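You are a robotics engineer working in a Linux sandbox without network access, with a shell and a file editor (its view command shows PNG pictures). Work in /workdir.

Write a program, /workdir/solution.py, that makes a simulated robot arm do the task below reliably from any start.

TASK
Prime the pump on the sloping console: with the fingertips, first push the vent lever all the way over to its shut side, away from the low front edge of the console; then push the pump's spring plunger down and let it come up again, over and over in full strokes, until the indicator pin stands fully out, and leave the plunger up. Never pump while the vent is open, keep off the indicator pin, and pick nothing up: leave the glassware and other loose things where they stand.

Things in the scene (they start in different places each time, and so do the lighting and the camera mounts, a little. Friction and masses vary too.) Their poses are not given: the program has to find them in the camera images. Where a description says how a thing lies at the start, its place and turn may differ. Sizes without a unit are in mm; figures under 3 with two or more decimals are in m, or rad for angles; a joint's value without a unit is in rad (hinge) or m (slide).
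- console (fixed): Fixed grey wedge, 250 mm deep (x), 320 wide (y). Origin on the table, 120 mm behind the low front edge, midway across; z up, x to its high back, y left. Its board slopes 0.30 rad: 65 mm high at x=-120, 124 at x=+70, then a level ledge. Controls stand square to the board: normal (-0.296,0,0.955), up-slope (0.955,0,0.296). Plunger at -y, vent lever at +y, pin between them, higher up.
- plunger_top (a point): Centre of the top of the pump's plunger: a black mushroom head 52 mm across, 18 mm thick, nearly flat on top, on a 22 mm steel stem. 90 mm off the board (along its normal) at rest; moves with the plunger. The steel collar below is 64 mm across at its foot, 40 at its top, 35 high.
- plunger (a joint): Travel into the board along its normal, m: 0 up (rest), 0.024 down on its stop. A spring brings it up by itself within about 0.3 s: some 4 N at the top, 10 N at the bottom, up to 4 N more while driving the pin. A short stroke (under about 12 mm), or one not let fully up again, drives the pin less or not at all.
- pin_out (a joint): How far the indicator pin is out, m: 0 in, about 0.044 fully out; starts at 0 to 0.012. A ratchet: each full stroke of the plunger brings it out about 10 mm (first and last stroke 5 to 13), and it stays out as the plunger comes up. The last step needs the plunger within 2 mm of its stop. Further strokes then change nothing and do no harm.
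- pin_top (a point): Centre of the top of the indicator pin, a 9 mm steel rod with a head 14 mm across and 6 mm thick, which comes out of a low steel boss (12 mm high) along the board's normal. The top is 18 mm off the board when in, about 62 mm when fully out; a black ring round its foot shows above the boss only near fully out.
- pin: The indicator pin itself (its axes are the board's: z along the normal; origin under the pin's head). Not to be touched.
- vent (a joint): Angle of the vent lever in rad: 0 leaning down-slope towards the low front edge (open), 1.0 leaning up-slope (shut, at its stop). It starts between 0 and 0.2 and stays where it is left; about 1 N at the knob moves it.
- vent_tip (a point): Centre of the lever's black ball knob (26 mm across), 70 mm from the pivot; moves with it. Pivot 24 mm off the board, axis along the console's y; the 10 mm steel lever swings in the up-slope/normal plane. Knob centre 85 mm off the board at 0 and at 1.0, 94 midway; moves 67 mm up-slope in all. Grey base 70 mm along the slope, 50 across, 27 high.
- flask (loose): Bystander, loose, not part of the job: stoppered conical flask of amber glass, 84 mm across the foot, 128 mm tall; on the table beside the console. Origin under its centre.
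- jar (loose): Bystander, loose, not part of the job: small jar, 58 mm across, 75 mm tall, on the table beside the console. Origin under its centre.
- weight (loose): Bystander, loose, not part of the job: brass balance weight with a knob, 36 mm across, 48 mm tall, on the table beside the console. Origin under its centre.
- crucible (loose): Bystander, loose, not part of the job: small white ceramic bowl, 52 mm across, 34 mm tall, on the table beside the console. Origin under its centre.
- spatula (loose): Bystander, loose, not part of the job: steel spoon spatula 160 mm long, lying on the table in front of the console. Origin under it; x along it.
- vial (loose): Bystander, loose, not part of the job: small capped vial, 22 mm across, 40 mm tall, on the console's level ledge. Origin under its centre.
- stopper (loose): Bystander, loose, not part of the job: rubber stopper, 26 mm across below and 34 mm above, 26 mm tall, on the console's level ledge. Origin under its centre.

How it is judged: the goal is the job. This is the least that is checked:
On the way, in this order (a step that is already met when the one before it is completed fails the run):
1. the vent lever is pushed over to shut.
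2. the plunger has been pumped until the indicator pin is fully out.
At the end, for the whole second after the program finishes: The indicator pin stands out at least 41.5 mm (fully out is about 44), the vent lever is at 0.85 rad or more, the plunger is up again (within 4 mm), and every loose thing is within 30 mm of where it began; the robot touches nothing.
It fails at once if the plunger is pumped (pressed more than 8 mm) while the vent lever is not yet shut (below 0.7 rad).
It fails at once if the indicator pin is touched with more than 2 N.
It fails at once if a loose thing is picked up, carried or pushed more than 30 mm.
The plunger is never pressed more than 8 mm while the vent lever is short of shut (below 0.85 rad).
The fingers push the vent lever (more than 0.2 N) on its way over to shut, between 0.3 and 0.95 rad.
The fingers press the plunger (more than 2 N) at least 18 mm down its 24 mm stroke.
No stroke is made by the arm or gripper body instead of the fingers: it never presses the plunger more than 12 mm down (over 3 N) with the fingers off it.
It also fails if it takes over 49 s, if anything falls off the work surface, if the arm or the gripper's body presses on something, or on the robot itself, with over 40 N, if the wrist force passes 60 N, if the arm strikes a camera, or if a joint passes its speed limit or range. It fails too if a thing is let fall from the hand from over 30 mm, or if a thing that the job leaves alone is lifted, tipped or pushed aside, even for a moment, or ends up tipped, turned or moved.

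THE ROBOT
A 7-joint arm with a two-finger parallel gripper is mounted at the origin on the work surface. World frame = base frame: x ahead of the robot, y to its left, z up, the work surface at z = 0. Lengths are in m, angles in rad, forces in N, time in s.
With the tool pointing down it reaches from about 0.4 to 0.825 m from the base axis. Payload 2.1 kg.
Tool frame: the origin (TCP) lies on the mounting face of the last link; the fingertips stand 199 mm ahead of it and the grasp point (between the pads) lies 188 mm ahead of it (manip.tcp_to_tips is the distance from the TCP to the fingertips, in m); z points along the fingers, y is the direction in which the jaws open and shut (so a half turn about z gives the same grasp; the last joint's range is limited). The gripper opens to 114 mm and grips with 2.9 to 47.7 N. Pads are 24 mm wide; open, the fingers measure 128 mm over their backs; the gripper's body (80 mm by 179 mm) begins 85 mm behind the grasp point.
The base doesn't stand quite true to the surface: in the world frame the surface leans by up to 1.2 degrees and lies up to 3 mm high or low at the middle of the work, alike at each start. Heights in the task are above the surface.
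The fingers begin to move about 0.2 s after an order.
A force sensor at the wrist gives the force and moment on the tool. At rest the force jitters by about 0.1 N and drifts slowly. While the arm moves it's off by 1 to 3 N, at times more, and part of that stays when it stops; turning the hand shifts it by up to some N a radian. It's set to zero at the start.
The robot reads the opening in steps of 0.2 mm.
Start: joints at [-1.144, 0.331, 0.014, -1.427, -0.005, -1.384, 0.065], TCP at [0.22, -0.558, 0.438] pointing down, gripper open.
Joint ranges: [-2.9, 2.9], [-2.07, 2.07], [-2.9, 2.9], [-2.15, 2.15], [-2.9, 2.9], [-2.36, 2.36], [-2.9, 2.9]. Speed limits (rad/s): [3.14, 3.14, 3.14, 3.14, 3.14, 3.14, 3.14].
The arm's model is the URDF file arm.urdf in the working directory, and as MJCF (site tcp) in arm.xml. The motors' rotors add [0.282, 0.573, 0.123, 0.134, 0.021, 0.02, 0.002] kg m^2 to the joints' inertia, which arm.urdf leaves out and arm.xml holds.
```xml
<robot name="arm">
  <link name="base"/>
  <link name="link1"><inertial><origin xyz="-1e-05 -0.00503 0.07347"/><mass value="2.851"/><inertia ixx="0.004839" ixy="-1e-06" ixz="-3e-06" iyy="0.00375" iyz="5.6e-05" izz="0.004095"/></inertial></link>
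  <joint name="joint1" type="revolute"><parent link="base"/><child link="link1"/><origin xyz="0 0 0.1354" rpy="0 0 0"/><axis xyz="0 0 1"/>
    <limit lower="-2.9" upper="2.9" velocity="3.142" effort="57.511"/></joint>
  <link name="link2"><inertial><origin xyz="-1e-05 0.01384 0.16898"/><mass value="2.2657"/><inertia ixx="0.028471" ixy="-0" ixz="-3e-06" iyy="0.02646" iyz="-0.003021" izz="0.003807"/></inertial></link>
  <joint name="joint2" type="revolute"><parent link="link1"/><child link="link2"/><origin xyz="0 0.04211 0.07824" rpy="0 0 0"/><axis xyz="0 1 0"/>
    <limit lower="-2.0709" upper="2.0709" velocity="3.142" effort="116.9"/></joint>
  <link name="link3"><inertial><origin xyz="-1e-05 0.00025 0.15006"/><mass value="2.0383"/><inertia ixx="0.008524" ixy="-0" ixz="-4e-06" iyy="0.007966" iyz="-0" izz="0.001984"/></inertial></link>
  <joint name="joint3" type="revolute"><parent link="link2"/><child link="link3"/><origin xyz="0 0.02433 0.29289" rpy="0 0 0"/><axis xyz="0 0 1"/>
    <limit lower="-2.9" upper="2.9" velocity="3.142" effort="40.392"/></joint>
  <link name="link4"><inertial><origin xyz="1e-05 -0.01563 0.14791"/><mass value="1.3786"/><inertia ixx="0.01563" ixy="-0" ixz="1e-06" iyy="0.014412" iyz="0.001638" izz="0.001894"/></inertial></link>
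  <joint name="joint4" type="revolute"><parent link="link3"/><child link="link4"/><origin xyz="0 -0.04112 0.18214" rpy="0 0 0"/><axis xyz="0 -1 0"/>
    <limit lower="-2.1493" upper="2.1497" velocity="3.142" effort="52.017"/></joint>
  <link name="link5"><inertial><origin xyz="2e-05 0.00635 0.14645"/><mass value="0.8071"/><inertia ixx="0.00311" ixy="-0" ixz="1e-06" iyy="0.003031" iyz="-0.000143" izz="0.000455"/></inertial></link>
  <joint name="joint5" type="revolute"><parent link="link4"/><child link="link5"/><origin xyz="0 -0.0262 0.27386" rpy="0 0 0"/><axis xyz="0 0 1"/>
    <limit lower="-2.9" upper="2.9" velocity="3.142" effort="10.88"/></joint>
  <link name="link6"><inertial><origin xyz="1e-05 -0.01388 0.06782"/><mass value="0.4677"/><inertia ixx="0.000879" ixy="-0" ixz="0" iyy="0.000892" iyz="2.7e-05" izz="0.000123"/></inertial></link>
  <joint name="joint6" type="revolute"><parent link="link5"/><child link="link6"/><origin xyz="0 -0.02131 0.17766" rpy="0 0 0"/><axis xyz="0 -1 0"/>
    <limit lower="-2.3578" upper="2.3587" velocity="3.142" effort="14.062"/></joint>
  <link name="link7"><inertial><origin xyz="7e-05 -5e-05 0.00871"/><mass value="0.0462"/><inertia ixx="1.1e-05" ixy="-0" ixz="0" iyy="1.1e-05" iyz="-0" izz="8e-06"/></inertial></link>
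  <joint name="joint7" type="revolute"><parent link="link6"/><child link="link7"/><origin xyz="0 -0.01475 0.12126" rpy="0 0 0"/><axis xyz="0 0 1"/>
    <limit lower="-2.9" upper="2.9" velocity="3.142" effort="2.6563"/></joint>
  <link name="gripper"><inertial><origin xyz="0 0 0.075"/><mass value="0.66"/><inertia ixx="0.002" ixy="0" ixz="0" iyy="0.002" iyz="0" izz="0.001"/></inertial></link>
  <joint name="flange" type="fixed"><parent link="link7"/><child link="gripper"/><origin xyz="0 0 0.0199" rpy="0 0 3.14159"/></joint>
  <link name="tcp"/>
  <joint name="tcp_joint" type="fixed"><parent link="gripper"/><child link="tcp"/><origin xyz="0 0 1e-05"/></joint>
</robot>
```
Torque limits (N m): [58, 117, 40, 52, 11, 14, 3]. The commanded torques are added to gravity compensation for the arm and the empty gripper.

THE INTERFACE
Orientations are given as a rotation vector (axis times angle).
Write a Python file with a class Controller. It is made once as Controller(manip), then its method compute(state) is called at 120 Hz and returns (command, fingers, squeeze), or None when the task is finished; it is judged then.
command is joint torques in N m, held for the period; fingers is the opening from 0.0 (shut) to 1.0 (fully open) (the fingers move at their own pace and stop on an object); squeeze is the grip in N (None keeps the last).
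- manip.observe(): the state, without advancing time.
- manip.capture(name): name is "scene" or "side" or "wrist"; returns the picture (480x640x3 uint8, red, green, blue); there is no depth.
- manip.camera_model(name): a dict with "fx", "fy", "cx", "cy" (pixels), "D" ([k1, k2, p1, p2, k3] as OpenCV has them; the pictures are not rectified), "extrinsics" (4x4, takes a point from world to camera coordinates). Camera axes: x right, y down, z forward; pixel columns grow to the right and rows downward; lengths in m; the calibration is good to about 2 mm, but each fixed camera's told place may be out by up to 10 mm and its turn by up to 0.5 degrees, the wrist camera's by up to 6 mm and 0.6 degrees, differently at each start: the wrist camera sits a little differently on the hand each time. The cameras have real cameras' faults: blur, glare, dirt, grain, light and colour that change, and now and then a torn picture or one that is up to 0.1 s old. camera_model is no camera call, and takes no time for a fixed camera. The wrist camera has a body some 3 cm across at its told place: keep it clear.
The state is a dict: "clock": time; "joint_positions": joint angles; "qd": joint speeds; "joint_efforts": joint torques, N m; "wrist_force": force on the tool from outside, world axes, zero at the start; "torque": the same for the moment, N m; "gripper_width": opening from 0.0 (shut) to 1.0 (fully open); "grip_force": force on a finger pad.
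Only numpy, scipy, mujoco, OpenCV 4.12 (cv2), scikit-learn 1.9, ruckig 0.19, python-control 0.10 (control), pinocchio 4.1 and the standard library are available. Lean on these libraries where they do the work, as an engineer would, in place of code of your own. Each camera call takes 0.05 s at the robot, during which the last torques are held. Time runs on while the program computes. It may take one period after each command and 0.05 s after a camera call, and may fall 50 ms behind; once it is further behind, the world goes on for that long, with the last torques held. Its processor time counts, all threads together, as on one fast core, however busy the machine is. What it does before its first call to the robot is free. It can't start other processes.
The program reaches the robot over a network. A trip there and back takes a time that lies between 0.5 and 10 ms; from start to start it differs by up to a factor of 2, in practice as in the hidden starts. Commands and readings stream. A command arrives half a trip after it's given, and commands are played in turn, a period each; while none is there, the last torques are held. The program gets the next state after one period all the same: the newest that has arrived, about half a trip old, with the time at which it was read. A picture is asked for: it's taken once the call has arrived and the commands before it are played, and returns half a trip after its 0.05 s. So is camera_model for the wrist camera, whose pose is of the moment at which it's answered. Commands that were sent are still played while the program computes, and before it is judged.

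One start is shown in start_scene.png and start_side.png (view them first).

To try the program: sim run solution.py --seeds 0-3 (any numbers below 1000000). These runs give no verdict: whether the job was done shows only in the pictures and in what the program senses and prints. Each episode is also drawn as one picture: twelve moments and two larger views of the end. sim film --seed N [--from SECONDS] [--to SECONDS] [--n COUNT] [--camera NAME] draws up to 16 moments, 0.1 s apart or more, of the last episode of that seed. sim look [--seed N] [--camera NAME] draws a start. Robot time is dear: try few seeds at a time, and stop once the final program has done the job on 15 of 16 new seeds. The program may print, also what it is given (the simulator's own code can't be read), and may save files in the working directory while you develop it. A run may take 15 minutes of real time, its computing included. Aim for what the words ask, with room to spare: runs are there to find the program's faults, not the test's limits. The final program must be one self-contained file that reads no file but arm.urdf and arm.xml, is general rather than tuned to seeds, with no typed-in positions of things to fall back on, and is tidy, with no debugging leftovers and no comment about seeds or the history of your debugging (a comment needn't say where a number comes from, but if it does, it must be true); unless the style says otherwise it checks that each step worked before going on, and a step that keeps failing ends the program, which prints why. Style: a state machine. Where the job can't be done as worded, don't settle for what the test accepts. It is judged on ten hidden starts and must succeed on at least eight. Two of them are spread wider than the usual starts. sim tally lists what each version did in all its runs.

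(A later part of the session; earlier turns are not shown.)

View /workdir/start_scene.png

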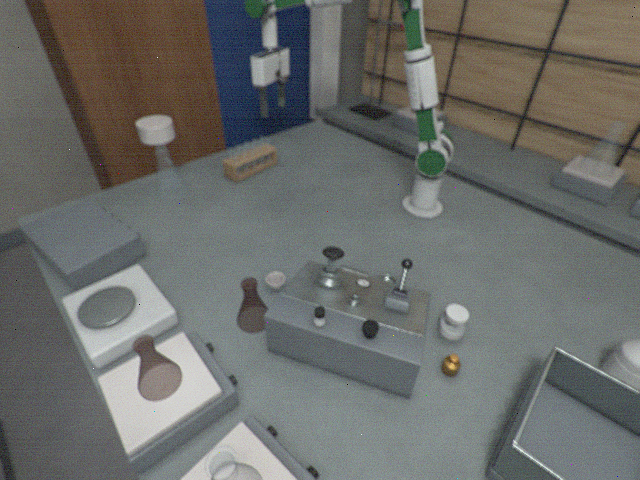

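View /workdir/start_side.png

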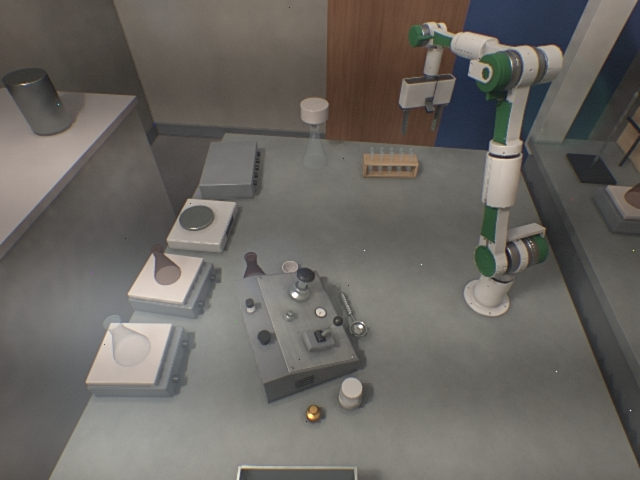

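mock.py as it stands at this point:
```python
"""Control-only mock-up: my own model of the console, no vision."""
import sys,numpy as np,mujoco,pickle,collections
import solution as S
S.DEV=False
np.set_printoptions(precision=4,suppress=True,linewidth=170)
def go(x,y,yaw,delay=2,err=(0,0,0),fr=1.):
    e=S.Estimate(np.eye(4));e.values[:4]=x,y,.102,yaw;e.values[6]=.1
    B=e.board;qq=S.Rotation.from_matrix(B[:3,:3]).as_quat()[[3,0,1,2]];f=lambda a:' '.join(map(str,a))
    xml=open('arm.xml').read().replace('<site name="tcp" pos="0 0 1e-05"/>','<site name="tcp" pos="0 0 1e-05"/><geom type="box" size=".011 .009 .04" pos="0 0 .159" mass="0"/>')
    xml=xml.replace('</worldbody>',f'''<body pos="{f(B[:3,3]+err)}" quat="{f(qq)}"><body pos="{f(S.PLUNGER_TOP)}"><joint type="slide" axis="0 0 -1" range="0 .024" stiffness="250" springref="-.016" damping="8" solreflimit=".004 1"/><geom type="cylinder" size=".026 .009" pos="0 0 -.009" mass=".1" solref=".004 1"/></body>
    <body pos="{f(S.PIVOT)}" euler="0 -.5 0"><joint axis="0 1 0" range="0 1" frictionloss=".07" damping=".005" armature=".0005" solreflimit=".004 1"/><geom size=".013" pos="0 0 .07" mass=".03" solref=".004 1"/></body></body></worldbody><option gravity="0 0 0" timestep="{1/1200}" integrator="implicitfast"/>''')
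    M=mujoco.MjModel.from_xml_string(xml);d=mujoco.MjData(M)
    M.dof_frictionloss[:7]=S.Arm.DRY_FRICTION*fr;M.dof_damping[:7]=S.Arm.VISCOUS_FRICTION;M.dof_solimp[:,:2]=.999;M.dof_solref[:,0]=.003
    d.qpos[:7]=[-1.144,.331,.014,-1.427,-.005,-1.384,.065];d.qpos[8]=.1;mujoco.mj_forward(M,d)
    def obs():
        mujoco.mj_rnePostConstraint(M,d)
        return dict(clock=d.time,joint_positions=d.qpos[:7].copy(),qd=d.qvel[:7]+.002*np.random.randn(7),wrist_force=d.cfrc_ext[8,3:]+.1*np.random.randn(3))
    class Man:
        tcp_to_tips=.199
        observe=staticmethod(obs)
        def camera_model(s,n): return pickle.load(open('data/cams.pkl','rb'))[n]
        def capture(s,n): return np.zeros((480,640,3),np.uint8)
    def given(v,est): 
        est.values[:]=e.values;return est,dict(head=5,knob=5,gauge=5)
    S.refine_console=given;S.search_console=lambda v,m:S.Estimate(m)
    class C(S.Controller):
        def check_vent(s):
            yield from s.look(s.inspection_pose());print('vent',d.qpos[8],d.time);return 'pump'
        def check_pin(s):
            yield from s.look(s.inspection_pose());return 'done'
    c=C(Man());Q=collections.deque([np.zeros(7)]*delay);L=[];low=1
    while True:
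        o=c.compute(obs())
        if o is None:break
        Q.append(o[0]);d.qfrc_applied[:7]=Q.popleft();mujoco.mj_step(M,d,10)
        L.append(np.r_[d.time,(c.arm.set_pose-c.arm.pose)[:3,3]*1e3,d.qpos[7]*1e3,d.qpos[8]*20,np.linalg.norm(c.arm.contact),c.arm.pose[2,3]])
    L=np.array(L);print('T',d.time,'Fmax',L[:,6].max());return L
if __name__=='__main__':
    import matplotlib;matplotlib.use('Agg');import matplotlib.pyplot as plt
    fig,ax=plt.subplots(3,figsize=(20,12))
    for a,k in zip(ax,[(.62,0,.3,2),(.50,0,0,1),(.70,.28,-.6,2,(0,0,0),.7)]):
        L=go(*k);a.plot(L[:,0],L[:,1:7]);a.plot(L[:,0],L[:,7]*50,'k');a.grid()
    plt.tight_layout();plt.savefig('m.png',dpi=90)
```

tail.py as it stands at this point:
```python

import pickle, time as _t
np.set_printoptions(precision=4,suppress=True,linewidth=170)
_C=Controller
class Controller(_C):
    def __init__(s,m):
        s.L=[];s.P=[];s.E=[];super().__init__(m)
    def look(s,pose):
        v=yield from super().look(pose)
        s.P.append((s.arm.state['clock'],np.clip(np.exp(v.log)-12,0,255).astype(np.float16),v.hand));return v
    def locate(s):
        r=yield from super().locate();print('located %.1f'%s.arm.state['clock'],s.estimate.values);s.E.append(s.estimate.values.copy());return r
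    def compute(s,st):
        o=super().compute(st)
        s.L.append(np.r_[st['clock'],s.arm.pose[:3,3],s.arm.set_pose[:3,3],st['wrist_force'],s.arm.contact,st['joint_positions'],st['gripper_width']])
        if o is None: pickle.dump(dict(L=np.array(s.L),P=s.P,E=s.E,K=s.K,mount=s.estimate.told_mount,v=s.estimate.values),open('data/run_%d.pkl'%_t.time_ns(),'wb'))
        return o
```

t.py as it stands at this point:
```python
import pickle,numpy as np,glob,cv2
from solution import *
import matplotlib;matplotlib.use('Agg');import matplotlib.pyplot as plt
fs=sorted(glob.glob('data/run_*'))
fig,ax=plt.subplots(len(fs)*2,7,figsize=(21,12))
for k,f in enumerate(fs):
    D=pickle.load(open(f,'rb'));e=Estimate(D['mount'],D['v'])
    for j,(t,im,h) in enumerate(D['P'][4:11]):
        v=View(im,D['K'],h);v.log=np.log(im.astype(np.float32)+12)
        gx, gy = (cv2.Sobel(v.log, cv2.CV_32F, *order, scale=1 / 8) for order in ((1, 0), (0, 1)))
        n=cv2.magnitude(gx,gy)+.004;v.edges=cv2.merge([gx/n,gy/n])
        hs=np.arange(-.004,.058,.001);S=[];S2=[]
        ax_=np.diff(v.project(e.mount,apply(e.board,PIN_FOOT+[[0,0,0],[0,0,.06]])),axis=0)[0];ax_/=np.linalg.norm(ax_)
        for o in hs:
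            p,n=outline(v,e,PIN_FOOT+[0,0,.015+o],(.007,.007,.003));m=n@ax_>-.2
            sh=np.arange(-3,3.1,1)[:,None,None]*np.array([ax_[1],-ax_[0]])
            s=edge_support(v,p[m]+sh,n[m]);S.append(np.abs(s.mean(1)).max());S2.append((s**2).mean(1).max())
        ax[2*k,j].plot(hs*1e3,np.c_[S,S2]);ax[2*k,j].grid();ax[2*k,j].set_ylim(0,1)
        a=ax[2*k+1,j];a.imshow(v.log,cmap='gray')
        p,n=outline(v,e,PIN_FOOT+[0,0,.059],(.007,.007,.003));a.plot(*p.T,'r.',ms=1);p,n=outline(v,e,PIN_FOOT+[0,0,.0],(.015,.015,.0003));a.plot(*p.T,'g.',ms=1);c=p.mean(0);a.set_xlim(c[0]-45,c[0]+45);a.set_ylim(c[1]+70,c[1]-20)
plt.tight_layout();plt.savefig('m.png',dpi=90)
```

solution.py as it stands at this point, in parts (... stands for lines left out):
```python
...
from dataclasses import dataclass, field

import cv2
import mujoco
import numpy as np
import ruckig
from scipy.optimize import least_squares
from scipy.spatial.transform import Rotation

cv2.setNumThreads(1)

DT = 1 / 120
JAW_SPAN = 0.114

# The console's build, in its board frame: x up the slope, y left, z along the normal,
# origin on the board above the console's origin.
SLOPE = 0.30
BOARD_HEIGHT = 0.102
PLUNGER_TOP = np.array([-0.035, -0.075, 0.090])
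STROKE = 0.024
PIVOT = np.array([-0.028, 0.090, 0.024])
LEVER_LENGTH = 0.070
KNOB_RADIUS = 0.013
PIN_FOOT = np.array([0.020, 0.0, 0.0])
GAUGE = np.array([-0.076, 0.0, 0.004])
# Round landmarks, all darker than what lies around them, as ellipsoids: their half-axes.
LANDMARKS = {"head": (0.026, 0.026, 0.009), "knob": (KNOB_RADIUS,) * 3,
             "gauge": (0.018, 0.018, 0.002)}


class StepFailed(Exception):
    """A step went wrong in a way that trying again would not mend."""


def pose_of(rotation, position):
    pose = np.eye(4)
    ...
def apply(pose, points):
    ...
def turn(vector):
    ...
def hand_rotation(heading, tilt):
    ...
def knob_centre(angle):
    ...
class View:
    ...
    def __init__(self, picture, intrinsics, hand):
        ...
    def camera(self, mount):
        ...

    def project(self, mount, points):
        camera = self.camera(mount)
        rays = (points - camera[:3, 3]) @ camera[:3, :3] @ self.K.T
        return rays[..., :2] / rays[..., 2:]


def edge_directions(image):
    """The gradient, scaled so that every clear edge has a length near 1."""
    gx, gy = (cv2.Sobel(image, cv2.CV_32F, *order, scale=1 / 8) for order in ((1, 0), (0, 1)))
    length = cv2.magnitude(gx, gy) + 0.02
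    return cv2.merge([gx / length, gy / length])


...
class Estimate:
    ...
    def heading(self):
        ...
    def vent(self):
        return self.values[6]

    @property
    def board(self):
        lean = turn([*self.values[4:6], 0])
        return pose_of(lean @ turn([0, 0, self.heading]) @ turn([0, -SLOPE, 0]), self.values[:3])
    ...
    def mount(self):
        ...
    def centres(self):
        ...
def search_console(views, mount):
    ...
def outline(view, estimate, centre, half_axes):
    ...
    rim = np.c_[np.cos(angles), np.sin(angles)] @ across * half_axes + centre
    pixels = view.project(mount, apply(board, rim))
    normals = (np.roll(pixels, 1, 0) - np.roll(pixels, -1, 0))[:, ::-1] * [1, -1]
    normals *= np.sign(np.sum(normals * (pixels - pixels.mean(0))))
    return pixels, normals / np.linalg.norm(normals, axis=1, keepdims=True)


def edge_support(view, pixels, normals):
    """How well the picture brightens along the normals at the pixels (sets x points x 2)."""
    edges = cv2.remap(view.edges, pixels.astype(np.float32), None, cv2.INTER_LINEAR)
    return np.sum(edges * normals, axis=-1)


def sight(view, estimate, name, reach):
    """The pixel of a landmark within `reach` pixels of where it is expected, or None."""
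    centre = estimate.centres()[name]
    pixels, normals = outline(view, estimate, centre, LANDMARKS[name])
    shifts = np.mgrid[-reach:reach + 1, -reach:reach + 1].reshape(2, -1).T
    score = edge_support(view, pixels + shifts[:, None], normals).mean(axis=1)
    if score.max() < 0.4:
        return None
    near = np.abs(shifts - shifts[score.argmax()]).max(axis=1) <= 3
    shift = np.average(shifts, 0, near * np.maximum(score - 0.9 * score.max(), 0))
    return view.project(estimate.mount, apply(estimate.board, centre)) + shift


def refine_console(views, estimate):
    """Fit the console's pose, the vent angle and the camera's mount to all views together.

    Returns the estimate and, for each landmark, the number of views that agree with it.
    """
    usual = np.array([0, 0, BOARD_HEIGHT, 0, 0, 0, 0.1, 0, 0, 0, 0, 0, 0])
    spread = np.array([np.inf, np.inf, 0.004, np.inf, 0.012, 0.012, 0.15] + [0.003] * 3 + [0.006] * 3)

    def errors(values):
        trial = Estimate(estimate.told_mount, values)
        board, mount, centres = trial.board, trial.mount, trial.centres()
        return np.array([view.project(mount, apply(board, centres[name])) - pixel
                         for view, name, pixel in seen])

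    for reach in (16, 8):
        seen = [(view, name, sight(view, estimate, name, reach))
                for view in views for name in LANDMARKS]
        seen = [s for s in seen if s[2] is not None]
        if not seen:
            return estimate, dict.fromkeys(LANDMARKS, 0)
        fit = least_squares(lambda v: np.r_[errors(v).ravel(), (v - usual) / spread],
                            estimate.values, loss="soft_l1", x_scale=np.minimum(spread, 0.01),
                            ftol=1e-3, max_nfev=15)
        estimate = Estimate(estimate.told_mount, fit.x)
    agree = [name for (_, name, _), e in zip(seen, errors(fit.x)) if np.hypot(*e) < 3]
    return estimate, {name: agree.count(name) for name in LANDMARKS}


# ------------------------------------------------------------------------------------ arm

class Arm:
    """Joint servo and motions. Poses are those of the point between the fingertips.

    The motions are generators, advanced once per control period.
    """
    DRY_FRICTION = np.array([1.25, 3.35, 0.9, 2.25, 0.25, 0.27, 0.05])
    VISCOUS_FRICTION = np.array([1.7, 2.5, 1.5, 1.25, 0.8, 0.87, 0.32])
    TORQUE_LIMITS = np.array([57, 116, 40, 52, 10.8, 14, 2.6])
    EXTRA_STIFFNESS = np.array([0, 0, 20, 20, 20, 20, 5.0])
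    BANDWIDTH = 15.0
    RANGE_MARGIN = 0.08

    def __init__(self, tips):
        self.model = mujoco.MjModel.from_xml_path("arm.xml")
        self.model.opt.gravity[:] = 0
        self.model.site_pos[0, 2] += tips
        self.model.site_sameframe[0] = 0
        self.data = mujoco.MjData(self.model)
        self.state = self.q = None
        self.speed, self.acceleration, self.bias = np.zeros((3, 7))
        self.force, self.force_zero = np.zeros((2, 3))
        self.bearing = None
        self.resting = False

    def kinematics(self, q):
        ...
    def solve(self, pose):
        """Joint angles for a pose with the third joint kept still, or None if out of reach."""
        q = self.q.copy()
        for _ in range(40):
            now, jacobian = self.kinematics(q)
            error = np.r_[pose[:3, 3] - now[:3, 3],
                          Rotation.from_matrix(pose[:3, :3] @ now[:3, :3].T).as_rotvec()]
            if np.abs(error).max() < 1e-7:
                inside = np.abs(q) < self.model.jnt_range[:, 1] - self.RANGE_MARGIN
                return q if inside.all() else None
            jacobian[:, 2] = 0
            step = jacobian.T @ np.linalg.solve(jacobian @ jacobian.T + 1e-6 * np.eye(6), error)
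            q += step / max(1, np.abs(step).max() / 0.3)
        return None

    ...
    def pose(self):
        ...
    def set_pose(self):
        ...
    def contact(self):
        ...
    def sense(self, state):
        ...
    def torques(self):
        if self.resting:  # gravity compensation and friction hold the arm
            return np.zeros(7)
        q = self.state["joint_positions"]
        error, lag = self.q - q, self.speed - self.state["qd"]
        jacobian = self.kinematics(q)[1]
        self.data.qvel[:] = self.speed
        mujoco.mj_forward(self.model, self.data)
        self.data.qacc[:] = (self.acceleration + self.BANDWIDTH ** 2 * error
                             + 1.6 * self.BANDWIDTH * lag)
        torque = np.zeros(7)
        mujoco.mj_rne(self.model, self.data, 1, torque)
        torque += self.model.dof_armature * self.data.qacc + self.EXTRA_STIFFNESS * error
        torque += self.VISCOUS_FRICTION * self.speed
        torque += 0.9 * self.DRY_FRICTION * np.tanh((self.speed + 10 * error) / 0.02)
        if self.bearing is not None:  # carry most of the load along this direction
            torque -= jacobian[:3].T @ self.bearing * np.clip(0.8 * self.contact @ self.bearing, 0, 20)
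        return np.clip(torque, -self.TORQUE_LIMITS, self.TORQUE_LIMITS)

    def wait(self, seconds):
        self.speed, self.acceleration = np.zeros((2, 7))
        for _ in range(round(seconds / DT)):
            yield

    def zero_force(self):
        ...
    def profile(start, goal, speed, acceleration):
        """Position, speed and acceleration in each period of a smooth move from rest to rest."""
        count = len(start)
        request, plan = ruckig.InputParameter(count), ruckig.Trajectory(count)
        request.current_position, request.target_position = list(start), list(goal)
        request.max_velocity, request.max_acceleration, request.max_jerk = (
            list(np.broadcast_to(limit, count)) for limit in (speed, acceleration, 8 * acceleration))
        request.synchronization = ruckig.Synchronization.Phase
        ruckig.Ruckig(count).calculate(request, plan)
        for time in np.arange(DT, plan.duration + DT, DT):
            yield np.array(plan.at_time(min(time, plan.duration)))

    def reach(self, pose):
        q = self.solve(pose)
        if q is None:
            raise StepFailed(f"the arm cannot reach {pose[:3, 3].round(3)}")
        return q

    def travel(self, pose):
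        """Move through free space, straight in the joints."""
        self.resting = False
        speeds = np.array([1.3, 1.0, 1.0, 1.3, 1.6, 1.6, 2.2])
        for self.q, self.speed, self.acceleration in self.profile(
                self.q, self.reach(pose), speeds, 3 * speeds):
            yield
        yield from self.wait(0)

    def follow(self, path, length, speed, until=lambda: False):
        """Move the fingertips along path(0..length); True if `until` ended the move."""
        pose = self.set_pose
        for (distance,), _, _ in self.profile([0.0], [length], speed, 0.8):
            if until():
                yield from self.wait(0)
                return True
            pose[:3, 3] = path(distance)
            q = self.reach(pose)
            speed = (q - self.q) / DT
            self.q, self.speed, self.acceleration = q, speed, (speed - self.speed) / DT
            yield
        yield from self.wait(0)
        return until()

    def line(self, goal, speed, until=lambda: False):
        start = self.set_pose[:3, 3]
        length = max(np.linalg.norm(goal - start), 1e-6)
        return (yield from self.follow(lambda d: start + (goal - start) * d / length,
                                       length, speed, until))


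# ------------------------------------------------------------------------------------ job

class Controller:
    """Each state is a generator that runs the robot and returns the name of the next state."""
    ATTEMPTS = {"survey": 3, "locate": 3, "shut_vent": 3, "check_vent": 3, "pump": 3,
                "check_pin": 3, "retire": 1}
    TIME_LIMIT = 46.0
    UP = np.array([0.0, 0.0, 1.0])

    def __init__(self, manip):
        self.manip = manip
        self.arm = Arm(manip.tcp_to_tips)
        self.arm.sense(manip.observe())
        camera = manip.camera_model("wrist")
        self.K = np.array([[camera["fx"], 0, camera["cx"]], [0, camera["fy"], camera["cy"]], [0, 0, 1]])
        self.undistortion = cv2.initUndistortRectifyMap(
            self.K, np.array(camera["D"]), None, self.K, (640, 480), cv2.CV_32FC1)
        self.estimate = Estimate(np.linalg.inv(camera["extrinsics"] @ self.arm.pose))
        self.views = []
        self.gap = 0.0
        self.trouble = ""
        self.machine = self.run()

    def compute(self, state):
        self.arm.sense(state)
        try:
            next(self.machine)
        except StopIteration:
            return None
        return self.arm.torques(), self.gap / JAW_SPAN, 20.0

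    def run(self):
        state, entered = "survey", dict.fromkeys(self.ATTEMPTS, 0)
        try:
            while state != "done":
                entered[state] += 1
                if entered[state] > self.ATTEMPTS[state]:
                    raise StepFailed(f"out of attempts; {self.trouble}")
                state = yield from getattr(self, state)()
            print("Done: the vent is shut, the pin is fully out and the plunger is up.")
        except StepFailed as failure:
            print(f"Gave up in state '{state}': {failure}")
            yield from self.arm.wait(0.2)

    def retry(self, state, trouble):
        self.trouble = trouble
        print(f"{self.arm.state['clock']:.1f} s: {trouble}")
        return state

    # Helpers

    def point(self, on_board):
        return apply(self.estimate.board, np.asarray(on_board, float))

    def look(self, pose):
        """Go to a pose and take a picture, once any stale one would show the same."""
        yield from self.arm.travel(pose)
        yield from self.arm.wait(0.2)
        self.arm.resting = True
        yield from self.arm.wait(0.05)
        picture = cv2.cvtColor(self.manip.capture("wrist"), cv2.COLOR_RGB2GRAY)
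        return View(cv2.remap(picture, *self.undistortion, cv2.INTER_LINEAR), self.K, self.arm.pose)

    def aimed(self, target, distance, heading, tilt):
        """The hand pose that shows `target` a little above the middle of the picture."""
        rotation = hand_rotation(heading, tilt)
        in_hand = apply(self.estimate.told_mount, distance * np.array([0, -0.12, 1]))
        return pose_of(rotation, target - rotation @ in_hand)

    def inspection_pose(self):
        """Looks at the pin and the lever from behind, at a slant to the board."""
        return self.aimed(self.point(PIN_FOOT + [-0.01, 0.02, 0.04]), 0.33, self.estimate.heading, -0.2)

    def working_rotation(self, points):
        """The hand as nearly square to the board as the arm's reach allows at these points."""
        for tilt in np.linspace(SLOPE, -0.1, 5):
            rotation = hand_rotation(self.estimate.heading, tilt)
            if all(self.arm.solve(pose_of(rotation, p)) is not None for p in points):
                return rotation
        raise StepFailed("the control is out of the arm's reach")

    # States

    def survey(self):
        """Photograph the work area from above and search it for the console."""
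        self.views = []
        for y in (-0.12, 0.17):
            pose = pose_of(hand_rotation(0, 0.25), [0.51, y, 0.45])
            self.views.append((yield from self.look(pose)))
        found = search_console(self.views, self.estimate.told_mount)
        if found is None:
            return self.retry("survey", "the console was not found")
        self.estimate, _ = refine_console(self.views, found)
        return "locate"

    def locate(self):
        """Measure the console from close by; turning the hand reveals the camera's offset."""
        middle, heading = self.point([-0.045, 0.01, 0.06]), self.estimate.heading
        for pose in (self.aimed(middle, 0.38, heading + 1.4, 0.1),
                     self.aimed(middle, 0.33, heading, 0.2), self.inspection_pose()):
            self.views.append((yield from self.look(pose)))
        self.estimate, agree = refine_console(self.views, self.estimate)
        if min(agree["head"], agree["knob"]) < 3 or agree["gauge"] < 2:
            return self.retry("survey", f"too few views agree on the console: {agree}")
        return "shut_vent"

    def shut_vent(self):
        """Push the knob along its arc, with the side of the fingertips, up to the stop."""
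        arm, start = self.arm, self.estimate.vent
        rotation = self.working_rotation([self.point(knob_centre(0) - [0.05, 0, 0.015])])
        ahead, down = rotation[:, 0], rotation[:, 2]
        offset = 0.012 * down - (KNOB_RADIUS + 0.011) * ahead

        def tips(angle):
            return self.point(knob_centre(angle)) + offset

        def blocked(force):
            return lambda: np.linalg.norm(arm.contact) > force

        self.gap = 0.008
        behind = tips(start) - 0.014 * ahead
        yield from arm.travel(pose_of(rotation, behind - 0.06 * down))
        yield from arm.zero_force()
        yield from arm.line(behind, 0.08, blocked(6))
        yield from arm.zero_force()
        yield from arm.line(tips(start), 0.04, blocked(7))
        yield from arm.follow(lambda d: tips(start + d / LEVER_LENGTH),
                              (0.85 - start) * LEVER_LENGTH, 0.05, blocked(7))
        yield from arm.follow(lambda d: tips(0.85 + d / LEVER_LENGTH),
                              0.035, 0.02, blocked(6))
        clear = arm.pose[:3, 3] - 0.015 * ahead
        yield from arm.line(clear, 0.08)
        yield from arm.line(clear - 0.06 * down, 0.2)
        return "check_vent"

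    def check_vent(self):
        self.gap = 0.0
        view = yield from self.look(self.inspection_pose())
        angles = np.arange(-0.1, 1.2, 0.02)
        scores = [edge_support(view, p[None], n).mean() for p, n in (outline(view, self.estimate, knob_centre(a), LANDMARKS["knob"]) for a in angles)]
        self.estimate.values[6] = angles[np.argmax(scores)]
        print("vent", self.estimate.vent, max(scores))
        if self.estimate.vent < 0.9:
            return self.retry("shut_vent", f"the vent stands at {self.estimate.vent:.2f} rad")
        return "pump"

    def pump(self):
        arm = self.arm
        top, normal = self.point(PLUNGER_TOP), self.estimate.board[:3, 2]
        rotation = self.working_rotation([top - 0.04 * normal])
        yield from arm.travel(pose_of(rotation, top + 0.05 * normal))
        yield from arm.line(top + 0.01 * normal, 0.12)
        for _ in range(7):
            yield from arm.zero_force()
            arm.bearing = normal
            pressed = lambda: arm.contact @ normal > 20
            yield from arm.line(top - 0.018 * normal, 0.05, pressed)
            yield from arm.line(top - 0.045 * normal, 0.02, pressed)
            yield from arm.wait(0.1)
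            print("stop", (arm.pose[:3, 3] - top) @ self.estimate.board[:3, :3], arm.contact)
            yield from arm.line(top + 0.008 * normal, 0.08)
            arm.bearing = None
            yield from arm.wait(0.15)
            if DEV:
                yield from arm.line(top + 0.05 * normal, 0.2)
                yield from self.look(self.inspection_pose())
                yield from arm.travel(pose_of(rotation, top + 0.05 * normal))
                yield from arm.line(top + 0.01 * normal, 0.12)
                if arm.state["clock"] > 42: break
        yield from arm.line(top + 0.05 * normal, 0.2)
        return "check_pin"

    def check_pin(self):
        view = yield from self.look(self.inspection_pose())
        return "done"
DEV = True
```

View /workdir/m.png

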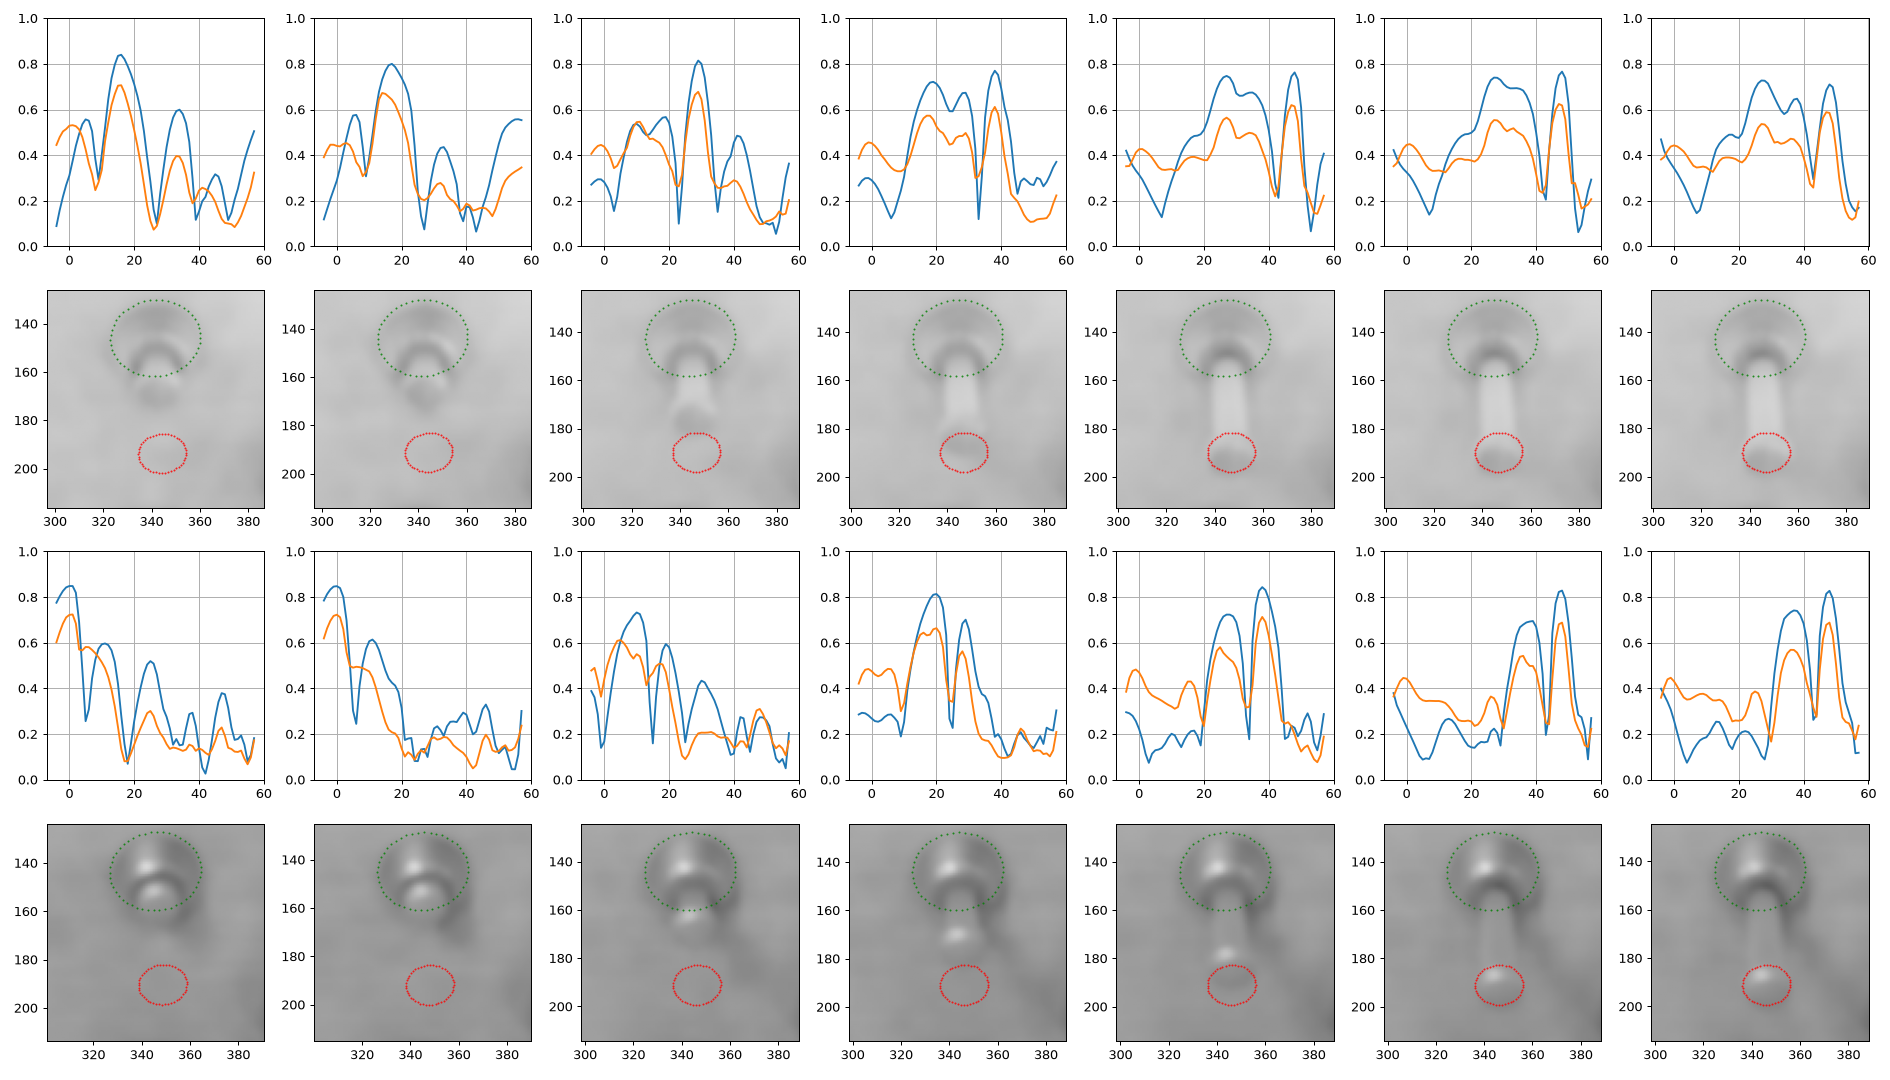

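```bash
cd /workdir; python - <<'E'
s=open('solution.py').read()
s=s[:s.index('# ------------------------------------------------------------------------------------ job')]
def rep(a,b):
    global s
    assert s.count(a)==1,a
    s=s.replace(a,b)
rep('PIVOT = np.array([-0.028,','PIVOT = np.array([-0.029,')
rep('PIN_FOOT = np.array([0.020, 0.0, 0.0])','PIN_TOP = np.array([0.020, 0.0, 0.018])  # with the pin in\nPIN_HEAD = (0.007, 0.007, 0.0005)  # half-axes of its top face')
rep('''"gauge": (0.018, 0.018, 0.002)}
''','''"gauge": (0.018, 0.018, 0.002)}
MIN_SUPPORT = 0.4  # an outline that the picture's edges support less than this is not seen
''')
rep('# Round landmarks, all darker than what lies around them, as ellipsoids: their half-axes.','# Round landmarks with a rim darker than what lies around it, as ellipsoids: their half-axes.')
rep('''def edge_directions(image):
    """The gradient, scaled so that every clear edge has a length near 1."""''','''def edge_directions(image, faint=0.02):
    """The gradient, scaled so that every edge well above `faint` has a length near 1."""''')
rep('+ 0.02\n','+ faint\n')
rep('''def edge_support(view, pixels, normals):
    """How well the picture brightens along the normals at the pixels (sets x points x 2)."""
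    edges = cv2.remap(view.edges, pixels.astype(np.float32), None, cv2.INTER_LINEAR)
    return np.sum(edges * normals, axis=-1)
''','''def edge_support(edges, pixels, normals):
    """How clearly the picture brightens along the normals at the pixels (sets x points x 2)."""
    found = cv2.remap(edges, pixels.astype(np.float32), None, cv2.INTER_LINEAR)
    return np.sum(found * normals, axis=-1)
''')
rep('edge_support(view, pixels + shifts','edge_support(view.edges, pixels + shifts')
rep('if score.max() < 0.4:','if score.max() < MIN_SUPPORT:')
rep('''    spread = np.array([np.inf, np.inf, 0.004, np.inf, 0.012, 0.012, 0.15] + [0.003] * 3 + [0.006] * 3)
''','''    spread = np.array([np.inf, np.inf, 0.004, np.inf, 0.012, 0.012, 0.15]
                      + [0.003] * 3 + [0.006] * 3)
''')
rep('''    return estimate, {name: agree.count(name) for name in LANDMARKS}
''','''    return estimate, {name: agree.count(name) for name in LANDMARKS}


def measure_vent(view, estimate):
    """The lever's angle, from where on its arc the knob is seen, or None."""
    angles = np.arange(-0.1, 1.15, 0.02)
    rims = (outline(view, estimate, knob_centre(a), LANDMARKS["knob"]) for a in angles)
    scores = [edge_support(view.edges, pixels + SIDEWAYS, normals).mean(axis=1).max()
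              for pixels, normals in rims]
    return angles[np.argmax(scores)] if max(scores) >= MIN_SUPPORT else None


def measure_pin(view, estimate):
    """How far the pin is out, or None: the last place on its axis that shows the head's far rim.

    It is steel in front of steel, so faint edges count, whichever side is the brighter.
    """
    edges = edge_directions(view.log, faint=0.004)
    axis = view.project(estimate.mount, apply(estimate.board, PIN_TOP + [[0, 0, 0], [0, 0, 0.04]]))
    outwards = (axis[1] - axis[0]) / np.linalg.norm(axis[1] - axis[0])
    lengths = np.arange(-0.004, 0.052, 0.001)
    scores = []
    for length in lengths:
        pixels, normals = outline(view, estimate, PIN_TOP + [0, 0, length], PIN_HEAD)
        far = normals @ outwards > -0.2
        support = edge_support(edges, pixels[far] + SIDEWAYS, normals[far])
        scores.append(np.mean(support ** 2, axis=1).max())
    peaks, _ = find_peaks(scores, height=MIN_SUPPORT, prominence=0.08)
    return lengths[peaks[-1]] if len(peaks) else None
''')
rep('from scipy.spatial','from scipy.signal import find_peaks\nfrom scipy.spatial')
rep('''less than this is not seen
''','''less than this is not seen
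SIDEWAYS = np.arange(-3, 4)[:, None, None] * np.array([1.0, 0.0])  # pixel shifts allowed for
''')
rep('''        self.speed, self.acceleration, self.bias = np.zeros((3, 7))''','''        self.speed, self.acceleration = np.zeros((2, 7))''')
rep('''                return q if inside.all() else None''','''                return q if inside.all() and abs(q[3]) > self.LEAST_ELBOW_BEND else None''')
rep('''    RANGE_MARGIN = 0.08
''','''    RANGE_MARGIN = 0.08
    LEAST_ELBOW_BEND = 0.3
''')
rep('''        if self.bearing is not None:  # carry most of the load along this direction
            torque -= jacobian[:3].T @ self.bearing * np.clip(0.8 * self.contact @ self.bearing, 0, 20)
''','''        load = np.clip(0.8 * self.contact @ self.bearing, 0, 20)
        torque -= jacobian[:3].T @ self.bearing * load
''')
rep('''        self.bearing = None
        self.resting = False''','''        self.bearing = np.zeros(3)  # a load in this direction is mostly carried, not yielded to
        self.resting = False''')
rep('''        request.max_velocity, request.max_acceleration, request.max_jerk = (
            list(np.broadcast_to(limit, count)) for limit in (speed, acceleration, 8 * acceleration))
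''','''        limits = (speed, acceleration, 8 * acceleration)
        request.max_velocity, request.max_acceleration, request.max_jerk = (
            list(np.broadcast_to(limit, count)) for limit in limits)
''')
rep('''    def travel(self, pose):''','''    def can_reach(self, rotation, points):
        return all(self.solve(pose_of(rotation, point)) is not None for point in points)

    def travel(self, pose):''')
rep('''        for self.q, self.speed, self.acceleration in self.profile(
                self.q, self.reach(pose), speeds, 3 * speeds):
            yield''','''        for sample in self.profile(self.q, self.reach(pose), speeds, 3 * speeds):
            self.q, self.speed, self.acceleration = sample
            yield''')
rep('''            speed = (q - self.q) / DT
            self.q, self.speed, self.acceleration = q, speed, (speed - self.speed) / DT
''','''            rate = (q - self.q) / DT
            self.acceleration = np.clip((rate - self.speed) / DT, -4, 4)
            self.q, self.speed = q, rate
''')
s+='''# ------------------------------------------------------------------------------------ job

class Controller:
    """The state machine. Each state is a generator that returns the name of the next state.

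    survey > locate > shut_vent > check_vent > go_to_plunger > stroke (repeated) > check_result
    """
    # For each state: how often it may be entered, and the time that must be left for it, in s.
    STATES = {"survey": (3, 6), "locate": (3, 6), "shut_vent": (3, 8), "check_vent": (4, 3),
              "go_to_plunger": (3, 7), "stroke": (9, 5), "check_result": (3, 2.5)}
    TIME_LIMIT = 48.0
    VENT_SHUT = 0.9
    PIN_OUT = 0.0415
    LEVER_FORCE = 7.0  # well over what moves the lever
    STOP_FORCE = 20.0  # well over what the plunger's spring and the pin resist with
    IDLE_DROP = 2.0  # a stroke this much lighter than the heaviest no longer drives the pin
    ENOUGH_STROKES = 6  # more than the pin needs from fully in

    def __init__(self, manip):
        self.manip = manip
        self.arm = Arm(manip.tcp_to_tips)
        self.arm.sense(manip.observe())
        camera = manip.camera_model("wrist")
        self.K = np.array([[camera["fx"], 0, camera["cx"]],
                           [0, camera["fy"], camera["cy"]], [0, 0, 1]])
        self.undistortion = cv2.initUndistortRectifyMap(
            self.K, np.array(camera["D"]), None, self.K, (640, 480), cv2.CV_32FC1)
        self.estimate = Estimate(np.linalg.inv(camera["extrinsics"] @ self.arm.pose))
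        self.views, self.stroke_loads = [], []
        self.bad_strokes = 0
        self.gap = 0.0
        self.trouble = "none"
        self.machine = self.run()

    def compute(self, state):
        self.arm.sense(state)
        try:
            next(self.machine)
        except StopIteration:
            return None
        return self.arm.torques(), self.gap / JAW_SPAN, 20.0

    def run(self):
        state, entered = "survey", dict.fromkeys(self.STATES, 0)
        try:
            while state != "done":
                attempts, seconds = self.STATES[state]
                entered[state] += 1
                if entered[state] > attempts:
                    raise StepFailed(f"too many attempts (last trouble: {self.trouble})")
                if self.arm.state["clock"] + seconds > self.TIME_LIMIT:
                    raise StepFailed(f"no time left (last trouble: {self.trouble})")
                state = yield from getattr(self, state)()
        except StepFailed as failure:
            print(f"Gave up in state '{state}': {failure}")
            yield from self.arm.wait(0.2)

    # Helpers

    def retry(self, state, trouble):
        self.trouble = trouble
        print(f"{self.arm.state['clock']:.1f} s: {trouble}")
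        return state

    def point(self, on_board):
        return apply(self.estimate.board, np.asarray(on_board, float))

    def look(self, pose):
        """Go to a pose and take a picture, once even a stale one would show the same."""
        yield from self.arm.travel(pose)
        yield from self.arm.wait(0.2)
        self.arm.resting = True
        yield from self.arm.wait(0.08)
        picture = cv2.cvtColor(self.manip.capture("wrist"), cv2.COLOR_RGB2GRAY)
        return View(cv2.remap(picture, *self.undistortion, cv2.INTER_LINEAR), self.K, self.arm.pose)

    def look_at(self, on_board, distance, swivel, tilt):
        """Photograph a point of the console, with the hand's tilt as near `tilt` as it can be."""
        in_hand = apply(self.estimate.told_mount, distance * np.array([0, -0.12, 1]))
        for change in sorted(np.linspace(-0.5, 0.5, 21), key=abs):
            rotation = hand_rotation(self.estimate.heading + swivel, tilt + change)
            tips = self.point(on_board) - rotation @ in_hand
            if self.arm.can_reach(rotation, [tips]):
                return (yield from self.look(pose_of(rotation, tips)))
        raise StepFailed("the console is out of the arm's reach")

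    def inspect(self):
        """Photograph the controls from behind, at a slant that shows how far they stand out."""
        return (yield from self.look_at(PIN_TOP + [-0.01, 0.02, 0.02], 0.33, 0, -0.2))

    def working_rotation(self, points):
        """The hand as nearly square to the board as the arm's reach allows at these points."""
        for tilt in np.linspace(SLOPE, -0.2, 11):
            rotation = hand_rotation(self.estimate.heading, tilt)
            if self.arm.can_reach(rotation, points):
                return rotation
        raise StepFailed("the control is out of the arm's reach")

    # States

    def survey(self):
        """Photograph the work area from above and search it for the console."""
        self.views = []
        for y in (-0.12, 0.17):
            pose = pose_of(hand_rotation(0, 0.25), [0.51, y, 0.45])
            self.views.append((yield from self.look(pose)))
        found = search_console(self.views, self.estimate.told_mount)
        if found is None:
            return self.retry("survey", "the console was not found")
        self.estimate, _ = refine_console(self.views, found)
        return "locate"

    def locate(self):
        """Measure the console from close by; swivelling the hand reveals the camera's offset."""
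        swivel = -1.4 if self.estimate.heading > 0.9 else 1.4
        self.views.append((yield from self.look_at([0.0, 0.0, 0.06], 0.38, swivel, 0.1)))
        self.views.append((yield from self.look_at([-0.045, 0.01, 0.06], 0.33, 0, 0.2)))
        self.views.append((yield from self.inspect()))
        self.estimate, agree = refine_console(self.views, self.estimate)
        if min(agree["head"], agree["knob"]) < 3 or agree["gauge"] < 2:
            return self.retry("survey", f"too few views agree on the console: {agree}")
        return "shut_vent"

    def shut_vent(self):
        """Push the knob along its arc up to the stop, in the groove between the fingertips."""
        arm, start = self.arm, self.estimate.vent
        rotation = self.working_rotation([self.point(knob_centre(0) - [0.05, 0, 0.02]),
                                          self.point(knob_centre(1) + [0.01, 0, 0.05])])
        ahead, down = rotation[:, 0], rotation[:, 2]
        run_up, overrun = 0.014, 0.025
        arc = (1 - start) * LEVER_LENGTH

        def path(distance):
            on_arc = np.clip(distance - run_up, 0, arc)
            knob = self.point(knob_centre(start + on_arc / LEVER_LENGTH))
            return knob + 0.012 * down + (distance - run_up - on_arc - KNOB_RADIUS - 0.011) * ahead

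        def blocked():
            return np.linalg.norm(arm.contact) > self.LEVER_FORCE

        self.gap = 0.008
        yield from arm.travel(pose_of(rotation, path(0) - 0.06 * down))
        yield from arm.zero_force()
        if not (yield from arm.line(path(0), 0.08, blocked)):
            yield from arm.zero_force()
            yield from arm.follow(path, run_up + arc + overrun, 0.04, blocked)
            yield from arm.line(arm.pose[:3, 3] - 0.012 * ahead, 0.08)
        yield from arm.line(arm.set_pose[:3, 3] - 0.06 * down, 0.2)
        self.gap = 0.0
        return "check_vent"

    def check_vent(self):
        angle = measure_vent((yield from self.inspect()), self.estimate)
        if angle is None:
            return self.retry("check_vent", "the vent's knob was not seen")
        self.estimate.vent = angle
        if angle < self.VENT_SHUT:
            return self.retry("shut_vent", f"the vent stands at {angle:.2f} rad")
        return "go_to_plunger"

    def go_to_plunger(self):
        top, normal = self.point(PLUNGER_TOP), self.estimate.board[:3, 2]
        above = top + 0.05 * normal
        rotation = self.working_rotation([above, top - (STROKE + 0.016) * normal])
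        yield from self.arm.travel(pose_of(rotation, above))
        yield from self.arm.line(top + 0.01 * normal, 0.12)
        return "stroke"

    def stroke(self):
        """Press the plunger on to its stop and let it up; go on while it still drives the pin."""
        arm = self.arm
        top, normal = self.point(PLUNGER_TOP), self.estimate.board[:3, 2]
        trace = []

        def on_stop():
            trace.append(((top - arm.pose[:3, 3]) @ normal, arm.contact @ normal))
            return trace[-1][1] > self.STOP_FORCE

        yield from arm.zero_force()
        arm.bearing = normal
        stopped = yield from arm.line(top - (STROKE + 0.015) * normal, 0.03, on_stop)
        yield from arm.wait(0.05)
        yield from arm.line(top + 0.01 * normal, 0.08)
        arm.bearing = np.zeros(3)
        yield from arm.wait(0.2)

        depths, forces = np.transpose(trace)
        if not stopped or abs(depths[-1] - STROKE) > 0.007:
            trouble = f"a stroke ended {depths[-1] * 1000:.0f} mm down at {forces[-1]:.0f} N"
            self.bad_strokes += 1
            if self.bad_strokes > 2:
                raise StepFailed(trouble)
            return self.retry("stroke", trouble)
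        loads = self.stroke_loads
        loads.append(forces[np.abs(depths[-1] - depths - 0.008) < 0.005].mean())
        if loads[-1] > max(loads) - self.IDLE_DROP and len(loads) < self.ENOUGH_STROKES:
            return "stroke"
        yield from arm.line(top + 0.05 * normal, 0.2)
        return "check_result"

    def check_result(self):
        view = yield from self.inspect()
        pin, vent = measure_pin(view, self.estimate), measure_vent(view, self.estimate)
        if vent is None or sight(view, self.estimate, "head", 2) is None:
            return self.retry("check_result", "the knob or the raised plunger was not seen")
        if vent < self.VENT_SHUT:
            self.estimate.vent = vent
            return self.retry("shut_vent", f"the vent stands at {vent:.2f} rad")
        if pin is None or pin < self.PIN_OUT:
            return self.retry("go_to_plunger", "the pin was not seen fully out")
        print(f"Done after {len(self.stroke_loads)} strokes: vent at {vent:.2f} rad, "
              f"pin {pin * 1000:.0f} mm out, plunger up.")
        return "done"
'''
rep('''        return self.values[6]
''','''        return self.values[6]

    @vent.setter
    def vent(self, angle):
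        self.values[6] = angle
''')
open('solution.py','w').write(s)
m=open('mock.py').read()
m=m.replace("s.look(s.inspection_pose())","s.inspect()").replace("return 'pump'","return 'go_to_plunger'").replace('check_pin','check_result').replace("[(.62,0,.3,2),(.50,0,0,1),(.70,.28,-.6,2,(0,0,0),.7)]","[(.76,.1,.3,2),(.48,0,0,1),(.70,.28,-.9,2,(0,0,0),.7)]")
open('mock.py','w').write(m)
t=open('tail.py').read()
t=t.replace("        if o is None: pickle","        if o is None: print('loads',np.round(s.stroke_loads,1))\n        if o is None: pickle")
open('tail.py','w').write(t)
E
cat > t.py <<'E'
import pickle,numpy as np,glob,cv2,time
from solution import *
for f in sorted(glob.glob('data/run_*')):
    D=pickle.load(open(f,'rb'));e=Estimate(D['mount'],D['v'])
    for j,(t,im,h) in enumerate(D['P'][4:11]):
        v=View(im,D['K'],h);v.log=np.log(im.astype(np.float32)+12);v.edges=edge_directions(v.log);t=time.process_time()
        print(measure_pin(v,e),measure_vent(v,e),sight(v,e,'head',2),time.process_time()-t)
E
python t.py; python mock.py
```

View /workdir/m.png

```text
0.031000000000000003 -0.01999999999999999 [441.99643466 266.41333806] 0.03161771099999999
0.012 0.9800000000000003 [440.02609691 265.15065679] 0.03262259599999995
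0.026 0.9800000000000003 [442.28620171 264.09061206] 0.030531934999999955
0.035 0.9800000000000003 [442.30134484 264.07475023] 0.02929795200000007
0.045 0.9800000000000003 [442.31350782 264.06909329] 0.032365200000000094
0.045 0.9800000000000003 [442.29036039 264.08918974] 0.03331804700000007
0.045 0.9800000000000003 [442.31711259 264.14274204] 0.029361018000000128
None 0.12000000000000002 [446.04201695 265.7405596 ] 0.03384828499999992
None 1.0000000000000002 [444.84587672 267.30447973] 0.03188666200000001
0.015 1.0000000000000002 [443.49122727 266.50046757] 0.02689450800000004
0.025 1.0000000000000002 [443.3904904  266.28566252] 0.029230964999999998
0.035 1.0000000000000002 [443.30986265 266.33575913] 0.026724645999999908
0.045 1.0000000000000002 [443.38646817 266.41502534] 0.027746362999999885
0.045 1.0000000000000002 [443.35435389 266.47873134] 0.0285686220000001
Gave up in state 'locate': the console is out of the arm's reach
T 2.916666666666716 Fmax 0.19450376516908804
vent 1.0000355900126114 13.75833333332894
T 31.01666666664658 Fmax 23.99828756723115
vent 1.0000319887476474 13.474999999995864
T 31.64166666664601 Fmax 23.883259301706634
```

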